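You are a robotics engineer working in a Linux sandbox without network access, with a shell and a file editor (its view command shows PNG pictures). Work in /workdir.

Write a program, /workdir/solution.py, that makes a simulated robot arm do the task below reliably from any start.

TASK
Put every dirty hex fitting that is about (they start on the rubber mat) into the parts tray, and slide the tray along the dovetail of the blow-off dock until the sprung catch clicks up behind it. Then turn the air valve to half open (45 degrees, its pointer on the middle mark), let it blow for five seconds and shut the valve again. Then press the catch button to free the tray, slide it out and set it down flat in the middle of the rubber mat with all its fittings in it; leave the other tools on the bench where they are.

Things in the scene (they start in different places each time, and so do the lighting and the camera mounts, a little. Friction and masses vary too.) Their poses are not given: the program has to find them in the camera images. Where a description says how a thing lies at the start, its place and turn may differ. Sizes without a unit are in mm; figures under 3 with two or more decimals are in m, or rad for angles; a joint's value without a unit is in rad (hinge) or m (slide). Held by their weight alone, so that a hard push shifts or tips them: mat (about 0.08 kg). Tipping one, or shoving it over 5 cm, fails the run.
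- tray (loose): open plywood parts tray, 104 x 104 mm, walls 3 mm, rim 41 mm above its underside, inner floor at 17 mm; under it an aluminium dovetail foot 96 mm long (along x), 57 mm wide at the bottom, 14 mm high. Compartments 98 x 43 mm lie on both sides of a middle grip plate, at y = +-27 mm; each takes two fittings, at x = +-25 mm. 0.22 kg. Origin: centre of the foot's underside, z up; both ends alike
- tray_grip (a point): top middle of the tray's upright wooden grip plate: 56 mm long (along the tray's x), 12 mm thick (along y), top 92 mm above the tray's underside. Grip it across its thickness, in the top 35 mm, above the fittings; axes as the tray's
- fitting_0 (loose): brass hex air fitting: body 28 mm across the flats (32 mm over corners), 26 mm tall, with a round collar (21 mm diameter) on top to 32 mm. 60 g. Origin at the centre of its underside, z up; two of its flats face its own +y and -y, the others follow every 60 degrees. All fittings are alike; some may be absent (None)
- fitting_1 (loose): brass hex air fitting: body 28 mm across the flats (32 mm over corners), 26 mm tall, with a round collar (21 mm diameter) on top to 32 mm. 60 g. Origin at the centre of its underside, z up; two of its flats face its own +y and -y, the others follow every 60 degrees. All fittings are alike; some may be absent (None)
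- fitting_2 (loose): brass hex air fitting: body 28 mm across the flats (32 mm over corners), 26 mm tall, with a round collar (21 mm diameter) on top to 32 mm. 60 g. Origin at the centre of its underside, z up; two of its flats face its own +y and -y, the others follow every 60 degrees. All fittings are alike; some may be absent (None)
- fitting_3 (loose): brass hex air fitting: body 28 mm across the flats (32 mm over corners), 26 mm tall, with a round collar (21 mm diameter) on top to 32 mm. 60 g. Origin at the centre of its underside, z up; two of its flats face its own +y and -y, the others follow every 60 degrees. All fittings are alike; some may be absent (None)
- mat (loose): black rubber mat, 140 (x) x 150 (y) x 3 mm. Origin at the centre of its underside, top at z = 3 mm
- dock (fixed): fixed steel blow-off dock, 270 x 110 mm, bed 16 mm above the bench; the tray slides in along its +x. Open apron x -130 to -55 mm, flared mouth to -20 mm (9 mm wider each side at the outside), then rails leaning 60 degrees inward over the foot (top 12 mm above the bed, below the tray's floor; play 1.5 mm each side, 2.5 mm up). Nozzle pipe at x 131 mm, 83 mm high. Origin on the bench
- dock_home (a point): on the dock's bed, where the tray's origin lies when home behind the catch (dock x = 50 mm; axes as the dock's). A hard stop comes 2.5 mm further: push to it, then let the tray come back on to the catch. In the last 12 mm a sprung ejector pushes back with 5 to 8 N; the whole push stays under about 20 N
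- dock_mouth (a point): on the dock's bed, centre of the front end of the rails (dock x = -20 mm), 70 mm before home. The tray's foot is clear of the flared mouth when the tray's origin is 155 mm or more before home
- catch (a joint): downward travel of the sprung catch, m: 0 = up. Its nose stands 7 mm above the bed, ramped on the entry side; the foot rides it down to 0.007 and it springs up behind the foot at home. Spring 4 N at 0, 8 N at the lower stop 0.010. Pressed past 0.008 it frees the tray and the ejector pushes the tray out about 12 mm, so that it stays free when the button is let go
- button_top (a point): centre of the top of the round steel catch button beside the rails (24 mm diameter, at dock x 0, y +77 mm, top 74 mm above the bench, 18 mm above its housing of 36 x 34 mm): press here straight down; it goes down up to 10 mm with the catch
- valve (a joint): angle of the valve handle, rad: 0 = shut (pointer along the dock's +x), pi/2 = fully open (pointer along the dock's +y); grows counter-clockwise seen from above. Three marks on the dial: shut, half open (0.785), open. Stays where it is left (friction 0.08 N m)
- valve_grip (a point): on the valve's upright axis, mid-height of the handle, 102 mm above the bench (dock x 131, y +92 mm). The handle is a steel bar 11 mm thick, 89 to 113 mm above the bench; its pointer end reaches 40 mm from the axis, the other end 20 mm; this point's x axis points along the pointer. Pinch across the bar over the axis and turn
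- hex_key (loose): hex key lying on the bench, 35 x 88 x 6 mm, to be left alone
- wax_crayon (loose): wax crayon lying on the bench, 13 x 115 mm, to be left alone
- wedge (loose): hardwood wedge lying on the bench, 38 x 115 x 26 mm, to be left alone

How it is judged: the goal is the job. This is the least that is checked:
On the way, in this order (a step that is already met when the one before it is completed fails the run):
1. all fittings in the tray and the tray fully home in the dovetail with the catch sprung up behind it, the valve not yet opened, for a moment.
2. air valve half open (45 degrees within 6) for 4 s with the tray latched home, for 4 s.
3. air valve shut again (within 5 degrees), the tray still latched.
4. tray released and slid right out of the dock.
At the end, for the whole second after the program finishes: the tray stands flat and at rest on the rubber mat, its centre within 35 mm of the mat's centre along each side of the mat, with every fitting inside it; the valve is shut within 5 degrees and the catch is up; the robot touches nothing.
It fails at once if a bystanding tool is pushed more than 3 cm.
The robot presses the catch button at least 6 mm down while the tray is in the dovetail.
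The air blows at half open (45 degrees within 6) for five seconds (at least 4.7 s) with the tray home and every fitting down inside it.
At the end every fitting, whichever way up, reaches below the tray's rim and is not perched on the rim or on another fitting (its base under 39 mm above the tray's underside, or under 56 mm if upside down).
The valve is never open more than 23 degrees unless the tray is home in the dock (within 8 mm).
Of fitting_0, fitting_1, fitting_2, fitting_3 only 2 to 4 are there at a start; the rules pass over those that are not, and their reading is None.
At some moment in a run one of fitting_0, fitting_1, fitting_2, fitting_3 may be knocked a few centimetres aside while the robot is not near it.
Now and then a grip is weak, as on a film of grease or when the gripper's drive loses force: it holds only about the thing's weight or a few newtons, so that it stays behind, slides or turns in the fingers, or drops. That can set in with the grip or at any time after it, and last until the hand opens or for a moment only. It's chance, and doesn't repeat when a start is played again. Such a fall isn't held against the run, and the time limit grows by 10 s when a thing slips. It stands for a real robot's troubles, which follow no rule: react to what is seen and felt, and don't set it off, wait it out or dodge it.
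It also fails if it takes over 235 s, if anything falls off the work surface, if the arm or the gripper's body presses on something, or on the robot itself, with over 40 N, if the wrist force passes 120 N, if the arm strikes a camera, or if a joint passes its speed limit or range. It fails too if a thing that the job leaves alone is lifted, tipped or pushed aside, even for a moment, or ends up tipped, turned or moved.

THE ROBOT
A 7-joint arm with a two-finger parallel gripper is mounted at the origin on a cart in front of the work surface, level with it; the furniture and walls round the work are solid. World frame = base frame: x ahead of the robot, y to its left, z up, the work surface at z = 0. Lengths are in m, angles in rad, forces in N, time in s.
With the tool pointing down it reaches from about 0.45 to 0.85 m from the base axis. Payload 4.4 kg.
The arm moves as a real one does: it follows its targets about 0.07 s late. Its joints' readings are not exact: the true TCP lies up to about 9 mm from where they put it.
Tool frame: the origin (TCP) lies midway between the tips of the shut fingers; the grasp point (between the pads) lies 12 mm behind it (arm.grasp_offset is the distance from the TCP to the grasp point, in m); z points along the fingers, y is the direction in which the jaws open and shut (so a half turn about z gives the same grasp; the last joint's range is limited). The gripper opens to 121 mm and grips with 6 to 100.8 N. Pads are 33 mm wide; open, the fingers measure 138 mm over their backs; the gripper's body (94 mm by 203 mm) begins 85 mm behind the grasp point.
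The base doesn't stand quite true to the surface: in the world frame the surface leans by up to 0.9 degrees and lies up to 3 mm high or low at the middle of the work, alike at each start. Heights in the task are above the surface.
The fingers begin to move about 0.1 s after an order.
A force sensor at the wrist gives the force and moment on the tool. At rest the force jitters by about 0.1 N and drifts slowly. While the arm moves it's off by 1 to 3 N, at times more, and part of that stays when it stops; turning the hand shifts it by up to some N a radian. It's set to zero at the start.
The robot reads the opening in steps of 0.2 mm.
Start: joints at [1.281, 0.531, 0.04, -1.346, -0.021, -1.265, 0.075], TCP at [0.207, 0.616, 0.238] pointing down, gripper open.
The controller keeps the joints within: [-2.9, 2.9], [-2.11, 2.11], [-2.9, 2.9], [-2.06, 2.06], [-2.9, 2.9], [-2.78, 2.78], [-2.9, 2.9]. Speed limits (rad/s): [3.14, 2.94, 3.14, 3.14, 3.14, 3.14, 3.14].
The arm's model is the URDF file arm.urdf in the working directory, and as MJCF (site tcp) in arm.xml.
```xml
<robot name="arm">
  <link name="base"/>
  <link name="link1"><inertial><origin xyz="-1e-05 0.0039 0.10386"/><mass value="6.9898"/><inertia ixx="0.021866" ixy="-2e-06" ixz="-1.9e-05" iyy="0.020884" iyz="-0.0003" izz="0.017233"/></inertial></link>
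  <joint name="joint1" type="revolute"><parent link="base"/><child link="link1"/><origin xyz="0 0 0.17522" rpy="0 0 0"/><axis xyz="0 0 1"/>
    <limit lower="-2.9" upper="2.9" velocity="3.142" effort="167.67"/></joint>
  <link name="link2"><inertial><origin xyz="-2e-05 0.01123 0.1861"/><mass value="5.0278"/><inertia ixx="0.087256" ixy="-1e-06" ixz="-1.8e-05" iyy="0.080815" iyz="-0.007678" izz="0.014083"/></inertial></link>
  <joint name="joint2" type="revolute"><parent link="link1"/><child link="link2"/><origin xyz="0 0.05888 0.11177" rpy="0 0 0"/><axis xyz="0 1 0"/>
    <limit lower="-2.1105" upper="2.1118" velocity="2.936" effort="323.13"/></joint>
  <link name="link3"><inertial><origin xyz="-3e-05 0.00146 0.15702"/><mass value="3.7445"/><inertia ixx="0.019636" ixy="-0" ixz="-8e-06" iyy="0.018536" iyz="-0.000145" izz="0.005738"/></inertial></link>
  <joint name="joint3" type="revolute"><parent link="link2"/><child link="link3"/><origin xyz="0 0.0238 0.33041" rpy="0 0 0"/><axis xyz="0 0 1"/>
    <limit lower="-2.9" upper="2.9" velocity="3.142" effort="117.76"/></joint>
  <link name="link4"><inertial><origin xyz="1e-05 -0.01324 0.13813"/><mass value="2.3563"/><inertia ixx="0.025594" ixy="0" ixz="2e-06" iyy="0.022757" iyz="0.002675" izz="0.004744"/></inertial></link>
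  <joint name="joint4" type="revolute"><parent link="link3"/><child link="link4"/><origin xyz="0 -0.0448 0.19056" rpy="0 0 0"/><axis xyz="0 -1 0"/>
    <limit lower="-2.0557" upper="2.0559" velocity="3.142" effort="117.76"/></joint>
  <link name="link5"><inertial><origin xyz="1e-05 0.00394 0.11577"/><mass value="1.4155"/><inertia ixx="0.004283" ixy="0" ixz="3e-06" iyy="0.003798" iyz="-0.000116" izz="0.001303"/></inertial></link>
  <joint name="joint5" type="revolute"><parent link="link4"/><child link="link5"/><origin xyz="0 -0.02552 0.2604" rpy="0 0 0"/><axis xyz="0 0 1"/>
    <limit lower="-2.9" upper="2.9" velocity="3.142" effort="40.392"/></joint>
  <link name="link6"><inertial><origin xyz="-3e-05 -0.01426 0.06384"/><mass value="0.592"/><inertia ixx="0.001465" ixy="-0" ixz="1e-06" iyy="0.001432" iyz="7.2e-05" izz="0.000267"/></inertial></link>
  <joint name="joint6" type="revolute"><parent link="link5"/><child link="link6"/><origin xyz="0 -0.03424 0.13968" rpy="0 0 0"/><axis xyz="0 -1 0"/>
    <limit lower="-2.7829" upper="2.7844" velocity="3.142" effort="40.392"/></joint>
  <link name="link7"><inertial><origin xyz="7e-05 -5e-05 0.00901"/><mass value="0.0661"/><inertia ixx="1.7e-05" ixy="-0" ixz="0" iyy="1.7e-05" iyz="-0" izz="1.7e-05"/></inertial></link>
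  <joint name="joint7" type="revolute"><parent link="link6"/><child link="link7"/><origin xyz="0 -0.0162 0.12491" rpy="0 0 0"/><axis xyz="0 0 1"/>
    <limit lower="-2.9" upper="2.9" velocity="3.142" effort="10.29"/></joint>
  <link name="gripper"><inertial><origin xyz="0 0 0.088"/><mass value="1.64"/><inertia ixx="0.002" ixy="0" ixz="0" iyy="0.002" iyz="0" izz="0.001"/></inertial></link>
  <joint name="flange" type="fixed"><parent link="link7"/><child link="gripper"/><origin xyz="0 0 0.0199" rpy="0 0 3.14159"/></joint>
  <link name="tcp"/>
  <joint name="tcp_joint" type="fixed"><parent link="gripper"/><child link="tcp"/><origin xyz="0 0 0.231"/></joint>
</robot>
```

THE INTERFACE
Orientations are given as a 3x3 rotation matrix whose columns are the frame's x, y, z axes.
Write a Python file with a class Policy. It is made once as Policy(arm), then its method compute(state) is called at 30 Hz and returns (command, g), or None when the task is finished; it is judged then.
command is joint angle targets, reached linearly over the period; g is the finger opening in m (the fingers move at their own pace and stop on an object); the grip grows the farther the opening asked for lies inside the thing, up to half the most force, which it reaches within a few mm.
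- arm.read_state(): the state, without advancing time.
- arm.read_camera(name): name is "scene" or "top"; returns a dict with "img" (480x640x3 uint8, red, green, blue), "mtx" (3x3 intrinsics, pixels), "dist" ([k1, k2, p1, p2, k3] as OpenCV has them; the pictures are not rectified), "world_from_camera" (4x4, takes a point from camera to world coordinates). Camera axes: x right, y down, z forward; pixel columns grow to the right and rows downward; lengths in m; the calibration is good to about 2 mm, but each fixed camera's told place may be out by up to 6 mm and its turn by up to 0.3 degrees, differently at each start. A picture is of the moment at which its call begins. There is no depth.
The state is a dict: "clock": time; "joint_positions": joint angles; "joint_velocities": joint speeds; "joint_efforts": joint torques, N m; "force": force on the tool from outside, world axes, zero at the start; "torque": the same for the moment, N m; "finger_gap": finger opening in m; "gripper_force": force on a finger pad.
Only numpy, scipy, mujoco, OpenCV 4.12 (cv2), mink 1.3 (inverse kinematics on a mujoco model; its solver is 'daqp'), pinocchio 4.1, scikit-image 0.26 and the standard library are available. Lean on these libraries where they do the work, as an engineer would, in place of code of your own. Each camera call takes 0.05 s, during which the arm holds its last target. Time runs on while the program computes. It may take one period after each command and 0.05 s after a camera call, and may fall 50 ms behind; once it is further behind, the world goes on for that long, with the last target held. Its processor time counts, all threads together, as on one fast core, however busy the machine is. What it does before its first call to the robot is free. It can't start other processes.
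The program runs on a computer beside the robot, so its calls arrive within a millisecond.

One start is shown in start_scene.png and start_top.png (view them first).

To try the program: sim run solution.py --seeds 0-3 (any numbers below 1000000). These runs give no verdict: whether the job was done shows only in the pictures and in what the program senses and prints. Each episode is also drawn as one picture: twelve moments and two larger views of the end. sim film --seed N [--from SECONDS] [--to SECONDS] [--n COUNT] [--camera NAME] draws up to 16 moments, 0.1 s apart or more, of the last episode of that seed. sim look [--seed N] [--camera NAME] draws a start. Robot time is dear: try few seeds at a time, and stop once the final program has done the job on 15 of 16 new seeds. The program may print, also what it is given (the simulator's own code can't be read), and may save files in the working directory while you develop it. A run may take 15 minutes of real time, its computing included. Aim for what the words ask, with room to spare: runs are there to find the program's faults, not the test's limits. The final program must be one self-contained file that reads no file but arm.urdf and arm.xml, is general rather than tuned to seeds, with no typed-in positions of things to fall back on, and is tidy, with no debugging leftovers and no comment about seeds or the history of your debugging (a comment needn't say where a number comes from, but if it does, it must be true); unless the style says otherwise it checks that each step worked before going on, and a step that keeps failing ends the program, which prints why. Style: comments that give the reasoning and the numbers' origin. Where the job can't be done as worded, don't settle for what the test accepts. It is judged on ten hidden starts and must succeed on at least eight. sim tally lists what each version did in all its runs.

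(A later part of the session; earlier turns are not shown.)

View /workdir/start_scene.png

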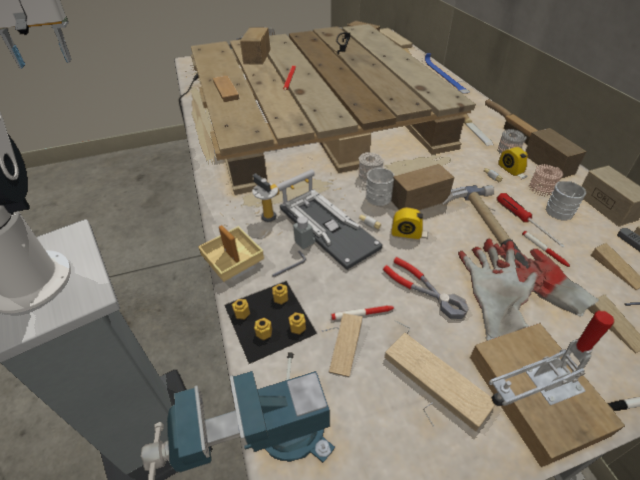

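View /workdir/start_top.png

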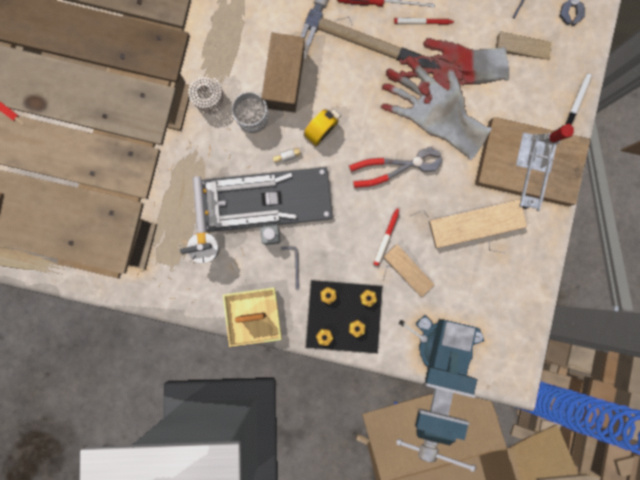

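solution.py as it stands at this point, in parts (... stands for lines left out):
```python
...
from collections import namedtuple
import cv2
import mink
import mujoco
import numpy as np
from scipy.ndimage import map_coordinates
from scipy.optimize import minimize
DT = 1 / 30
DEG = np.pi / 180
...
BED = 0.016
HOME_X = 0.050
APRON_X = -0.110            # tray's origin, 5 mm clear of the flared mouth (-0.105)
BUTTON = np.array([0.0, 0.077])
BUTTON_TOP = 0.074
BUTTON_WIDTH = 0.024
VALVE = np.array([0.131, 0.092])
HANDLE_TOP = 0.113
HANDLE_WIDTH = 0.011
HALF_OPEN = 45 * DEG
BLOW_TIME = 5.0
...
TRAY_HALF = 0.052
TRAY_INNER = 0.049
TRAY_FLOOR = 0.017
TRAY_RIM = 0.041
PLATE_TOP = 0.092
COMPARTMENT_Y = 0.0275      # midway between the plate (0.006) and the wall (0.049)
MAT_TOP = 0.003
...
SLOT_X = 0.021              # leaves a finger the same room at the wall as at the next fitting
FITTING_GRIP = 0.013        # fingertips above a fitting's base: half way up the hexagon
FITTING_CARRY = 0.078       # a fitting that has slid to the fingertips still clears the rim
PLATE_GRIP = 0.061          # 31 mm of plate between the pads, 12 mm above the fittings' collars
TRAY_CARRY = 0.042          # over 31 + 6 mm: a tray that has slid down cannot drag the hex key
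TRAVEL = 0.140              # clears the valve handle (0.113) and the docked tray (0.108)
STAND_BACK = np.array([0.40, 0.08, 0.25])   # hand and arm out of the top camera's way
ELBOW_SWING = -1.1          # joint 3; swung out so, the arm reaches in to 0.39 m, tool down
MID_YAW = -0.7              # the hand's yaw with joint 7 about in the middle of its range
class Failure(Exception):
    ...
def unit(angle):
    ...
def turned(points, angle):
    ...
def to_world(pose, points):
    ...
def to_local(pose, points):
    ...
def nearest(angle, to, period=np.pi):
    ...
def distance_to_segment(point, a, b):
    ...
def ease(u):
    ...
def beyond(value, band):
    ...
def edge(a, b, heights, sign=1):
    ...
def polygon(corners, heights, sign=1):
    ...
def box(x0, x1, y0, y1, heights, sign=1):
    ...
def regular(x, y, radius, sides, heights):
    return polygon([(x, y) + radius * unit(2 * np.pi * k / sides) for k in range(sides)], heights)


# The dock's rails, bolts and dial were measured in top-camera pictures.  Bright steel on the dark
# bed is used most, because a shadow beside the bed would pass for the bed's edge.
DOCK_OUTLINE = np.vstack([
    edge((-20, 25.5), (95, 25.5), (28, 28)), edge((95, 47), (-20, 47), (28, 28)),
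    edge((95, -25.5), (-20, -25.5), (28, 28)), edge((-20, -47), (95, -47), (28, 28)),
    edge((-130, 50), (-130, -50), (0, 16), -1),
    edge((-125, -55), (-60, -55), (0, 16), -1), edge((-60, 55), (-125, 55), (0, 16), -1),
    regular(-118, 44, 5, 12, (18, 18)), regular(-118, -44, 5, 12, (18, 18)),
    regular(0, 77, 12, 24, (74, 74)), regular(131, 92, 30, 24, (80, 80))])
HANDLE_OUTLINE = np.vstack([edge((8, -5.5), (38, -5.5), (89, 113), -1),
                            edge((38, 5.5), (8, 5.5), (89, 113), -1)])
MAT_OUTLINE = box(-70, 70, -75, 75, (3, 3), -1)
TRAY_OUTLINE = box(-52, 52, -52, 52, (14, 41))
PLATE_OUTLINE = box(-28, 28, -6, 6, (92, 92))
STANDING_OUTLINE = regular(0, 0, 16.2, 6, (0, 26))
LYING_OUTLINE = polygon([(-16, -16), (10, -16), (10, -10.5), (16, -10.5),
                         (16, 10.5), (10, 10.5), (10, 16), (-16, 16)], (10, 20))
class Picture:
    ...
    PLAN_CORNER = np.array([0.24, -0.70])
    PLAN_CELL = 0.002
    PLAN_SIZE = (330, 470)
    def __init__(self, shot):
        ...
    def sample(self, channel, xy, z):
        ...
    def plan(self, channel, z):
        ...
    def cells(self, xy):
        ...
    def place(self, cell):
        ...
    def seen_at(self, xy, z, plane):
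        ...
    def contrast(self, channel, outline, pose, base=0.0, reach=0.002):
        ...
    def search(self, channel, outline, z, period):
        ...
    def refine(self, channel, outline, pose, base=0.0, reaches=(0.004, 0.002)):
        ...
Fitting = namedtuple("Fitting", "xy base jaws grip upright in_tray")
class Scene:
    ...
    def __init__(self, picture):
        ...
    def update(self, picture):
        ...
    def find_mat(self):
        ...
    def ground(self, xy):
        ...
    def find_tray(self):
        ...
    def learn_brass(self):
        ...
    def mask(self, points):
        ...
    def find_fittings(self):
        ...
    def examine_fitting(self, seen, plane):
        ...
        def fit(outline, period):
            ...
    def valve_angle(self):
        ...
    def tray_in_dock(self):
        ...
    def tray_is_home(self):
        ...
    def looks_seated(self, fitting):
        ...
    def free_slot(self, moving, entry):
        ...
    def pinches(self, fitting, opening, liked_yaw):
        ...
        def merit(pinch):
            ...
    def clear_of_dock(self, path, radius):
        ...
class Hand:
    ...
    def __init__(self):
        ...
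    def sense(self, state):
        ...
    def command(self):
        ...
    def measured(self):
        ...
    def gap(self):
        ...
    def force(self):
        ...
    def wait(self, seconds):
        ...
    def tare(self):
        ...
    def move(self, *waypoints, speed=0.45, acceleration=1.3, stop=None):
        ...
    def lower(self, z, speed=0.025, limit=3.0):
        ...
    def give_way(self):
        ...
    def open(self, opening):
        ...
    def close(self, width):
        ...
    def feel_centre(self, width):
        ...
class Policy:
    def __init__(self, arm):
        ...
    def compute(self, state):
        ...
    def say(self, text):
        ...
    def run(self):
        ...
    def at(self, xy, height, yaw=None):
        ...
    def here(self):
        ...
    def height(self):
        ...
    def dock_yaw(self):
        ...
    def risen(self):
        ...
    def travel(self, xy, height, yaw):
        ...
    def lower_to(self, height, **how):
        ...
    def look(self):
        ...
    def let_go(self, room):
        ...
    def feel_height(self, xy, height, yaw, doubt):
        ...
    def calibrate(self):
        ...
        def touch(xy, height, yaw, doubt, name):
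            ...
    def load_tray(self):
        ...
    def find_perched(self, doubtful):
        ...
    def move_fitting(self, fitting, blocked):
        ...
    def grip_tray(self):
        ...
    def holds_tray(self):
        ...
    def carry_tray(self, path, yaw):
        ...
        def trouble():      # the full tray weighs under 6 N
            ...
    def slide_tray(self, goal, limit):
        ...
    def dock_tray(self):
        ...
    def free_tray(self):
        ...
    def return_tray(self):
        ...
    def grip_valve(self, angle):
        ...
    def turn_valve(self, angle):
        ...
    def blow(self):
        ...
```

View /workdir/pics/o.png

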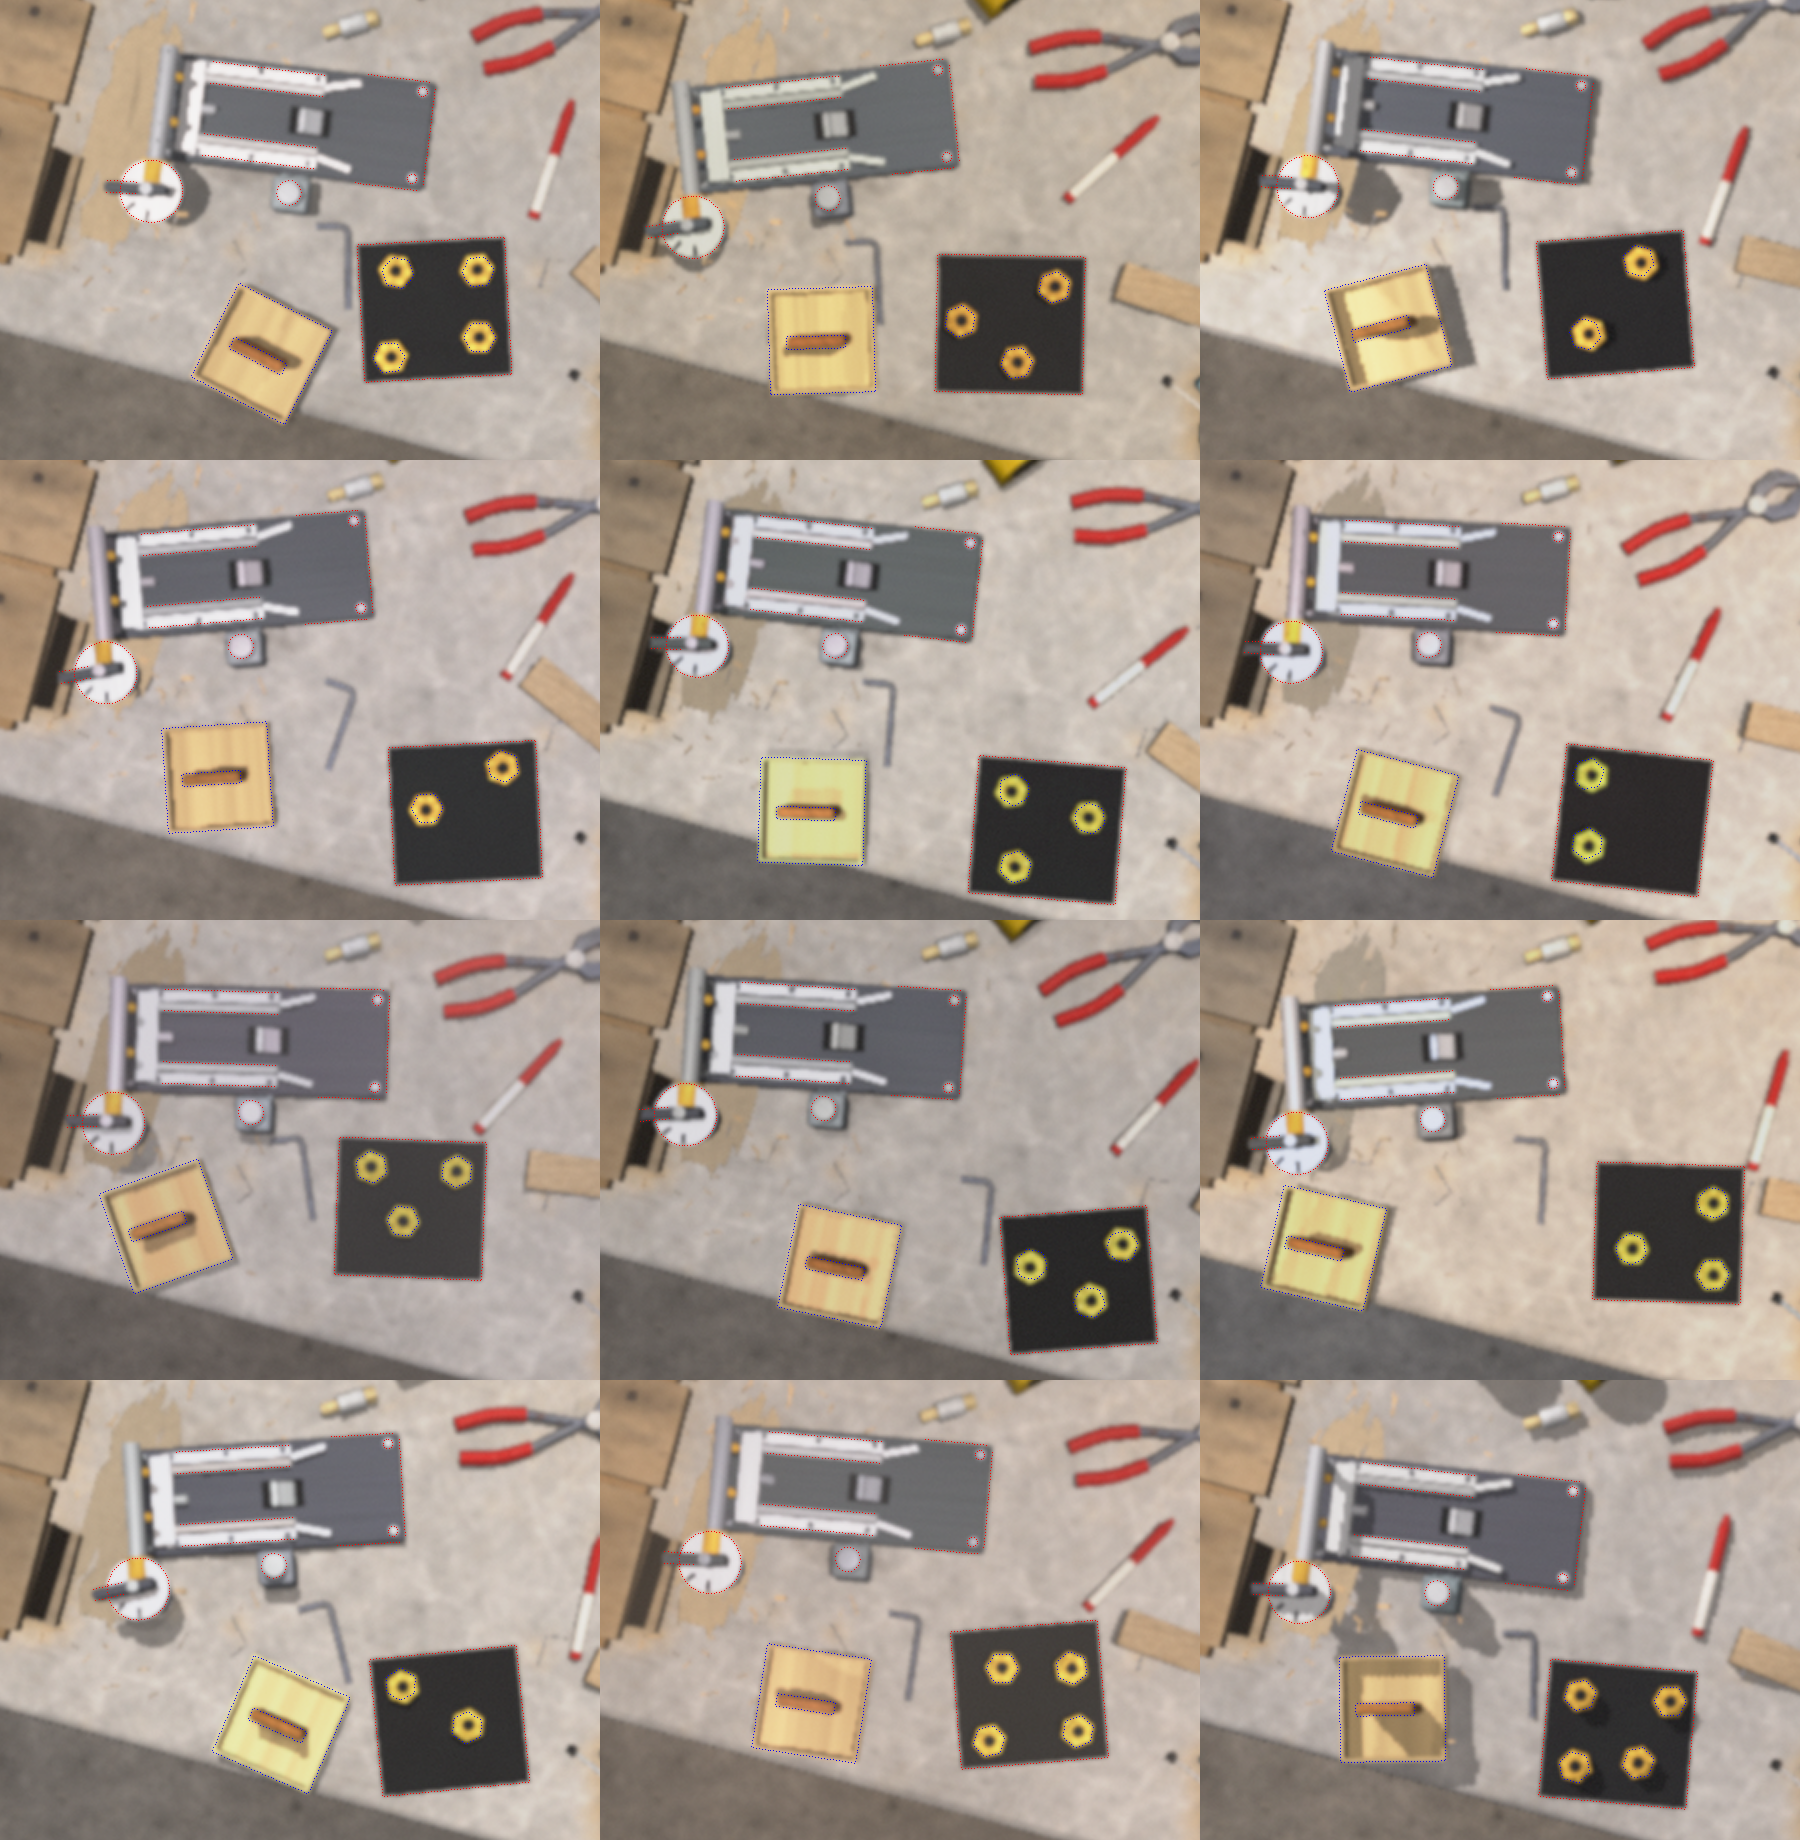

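```bash
cd /workdir; sed -i 's/edge((95, 47), (-20, 47), (28, 28))/edge((95, 47), (-20, 47), (16, 28))/; s/edge((-20, -47), (95, -47), (28, 28))/edge((-20, -47), (95, -47), (16, 28))/' solution.py
cat > dev/hooks.py <<'E'

import pickle, os, time, traceback
_Base = Policy
class Policy(_Base):
    def __init__(s, arm):
        class Spy:
            def read_camera(_, n):
                c = arm.read_camera(n); s.shots.append((s.hand.state['clock'], c, arm.read_camera('scene'))); return c
        s.shots=[]; s.log=[]; super().__init__(Spy())
    def tag(s):
        g=s.job; n=[]
        while g is not None and hasattr(g,'gi_code'): n.append(g.gi_code.co_name); g=g.gi_yieldfrom
        return '/'.join(n[1:])
    def look(s):
        yield from super().look(); sc=s.scene
        s.say('  look: tray in dock frame %s yaw %.1f  fittings %s'%((to_local(sc.dock,sc.tray[:2])*1e3).round(1),(sc.tray[2]-sc.dock[2])/DEG,
              [((to_local(sc.tray,f.xy)*1e3).round(1).tolist(),'U' if f.upright else 'L' if len(f.jaws)==2 else 'D') for f in sc.fittings]))
    def compute(s, st):
        try: r = super().compute(st)
        except Exception: traceback.print_exc(); print(traceback.format_exc()); r=None
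        h=s.hand
        if r is None:
            k='%.3f'%s.shots[0][1]['world_from_camera'][0,3]+'%.3f'%s.shots[0][1]['world_from_camera'][1,3]
            print('log',k,'bench',s.bench.round(4)); pickle.dump((s.log,s.shots,s.scene.dock,s.shift,s.bench),open('/workdir/data/log%s.pkl'%k,'wb'))
        else:
            s.log.append((s.tag(),st['clock'],h.pose.copy(),h.measured(),h.force.copy(),st['torque'].copy(),h.gap,h.opening,st['gripper_force'],r[0]))
            if 'inject' in globals(): r=inject(s,r)
        return r
E
cat > dev/go.sh <<'E'
cd /workdir; cat solution.py dev/hooks.py $2 > dev/t.py; sim run dev/t.py --seeds $1
E
bash dev/go.sh 0
```

```text
seed 0: ran (154.37 s, 1.57 s of it while the program computed)
  peaks (forces smoothed over 0.04 s; joint_speed as a share of its limit): {'wrist_N': 31.42, 'joint_speed': 0.77}
  printed:
       0.0 s  4 fittings on the mat
      23.2 s  camera offset [0.3 1.3] mm
      24.9 s    look: tray in dock frame [  8.9 236.3] yaw -20.0  fittings [([-154.3, -170.3], 'U'), ([-113.4, -53.6], 'U'), ([-185.8, -112.8], 'U'), ([-78.0, -133.3], 'U')]
      33.5 s  fitting let go -0 mm above the tray's floor
      35.9 s    look: tray in dock frame [  8.7 236.4] yaw -20.1  fittings [([-77.0, -133.6], 'U'), ([-185.5, -112.9], 'U'), ([-153.6, -170.9], 'U'), ([20.9, 23.4], 'U')]
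      44.7 s  fitting let go -0 mm above the tray's floor
      47.2 s    look: tray in dock frame [  8.5 236.4] yaw -20.1  fittings [([-153.3, -170.8], 'U'), ([20.3, -29.0], 'U'), ([20.9, 23.4], 'U')]
      57.4 s  fitting let go 0 mm above the tray's floor
      59.9 s    look: tray in dock frame [  8.4 236.4] yaw -20.0  fittings [([20.1, -28.9], 'U'), ([-21.6, 26.0], 'U'), ([20.9, 23.4], 'U')]
      71.6 s  only 3 of 4 fittings are to be seen
      73.5 s    look: tray in dock frame [  8.4 236.4] yaw -20.1  fittings [([20.1, -28.9], 'U'), ([-21.7, 26.0], 'U'), ([21.0, 23.4], 'U')]
      85.2 s  only 3 of 4 fittings are to be seen
      87.1 s    look: tray in dock frame [  8.4 236.4] yaw -20.1  fittings [([20.2, -28.9], 'U'), ([-21.6, 26.1], 'U'), ([20.9, 23.5], 'U')]
      98.7 s  only 3 of 4 fittings are to be seen
     100.6 s    look: tray in dock frame [  8.4 236.4] yaw -20.1  fittings [([20.2, -28.9], 'U'), ([-21.7, 26.0], 'U'), ([21.1, 23.3], 'U')]
     112.3 s  only 3 of 4 fittings are to be seen
     114.2 s    look: tray in dock frame [  8.4 236.4] yaw -20.0  fittings [([20.1, -28.9], 'U'), ([-21.7, 26.0], 'U'), ([20.9, 23.4], 'U')]
     125.8 s  only 3 of 4 fittings are to be seen
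     127.8 s    look: tray in dock frame [  8.4 236.4] yaw -20.1  fittings [([20.2, -29.0], 'U'), ([-21.7, 26.0], 'U'), ([21.2, 23.5], 'U')]
     139.4 s  only 3 of 4 fittings are to be seen
     141.4 s    look: tray in dock frame [  8.4 236.4] yaw -20.1  fittings [([-21.6, 26.1], 'U'), ([20.2, -28.8], 'U'), ([21.0, 23.6], 'U')]
     153.0 s  only 3 of 4 fittings are to be seen
     153.0 s  stopped: could not get every fitting into the tray
    log 0.465-0.276 bench [ 0.0083 -0.0183 -0.0074]
seed 0 drawn, picture: /workdir/pics/film_14_0.png
1 run
```

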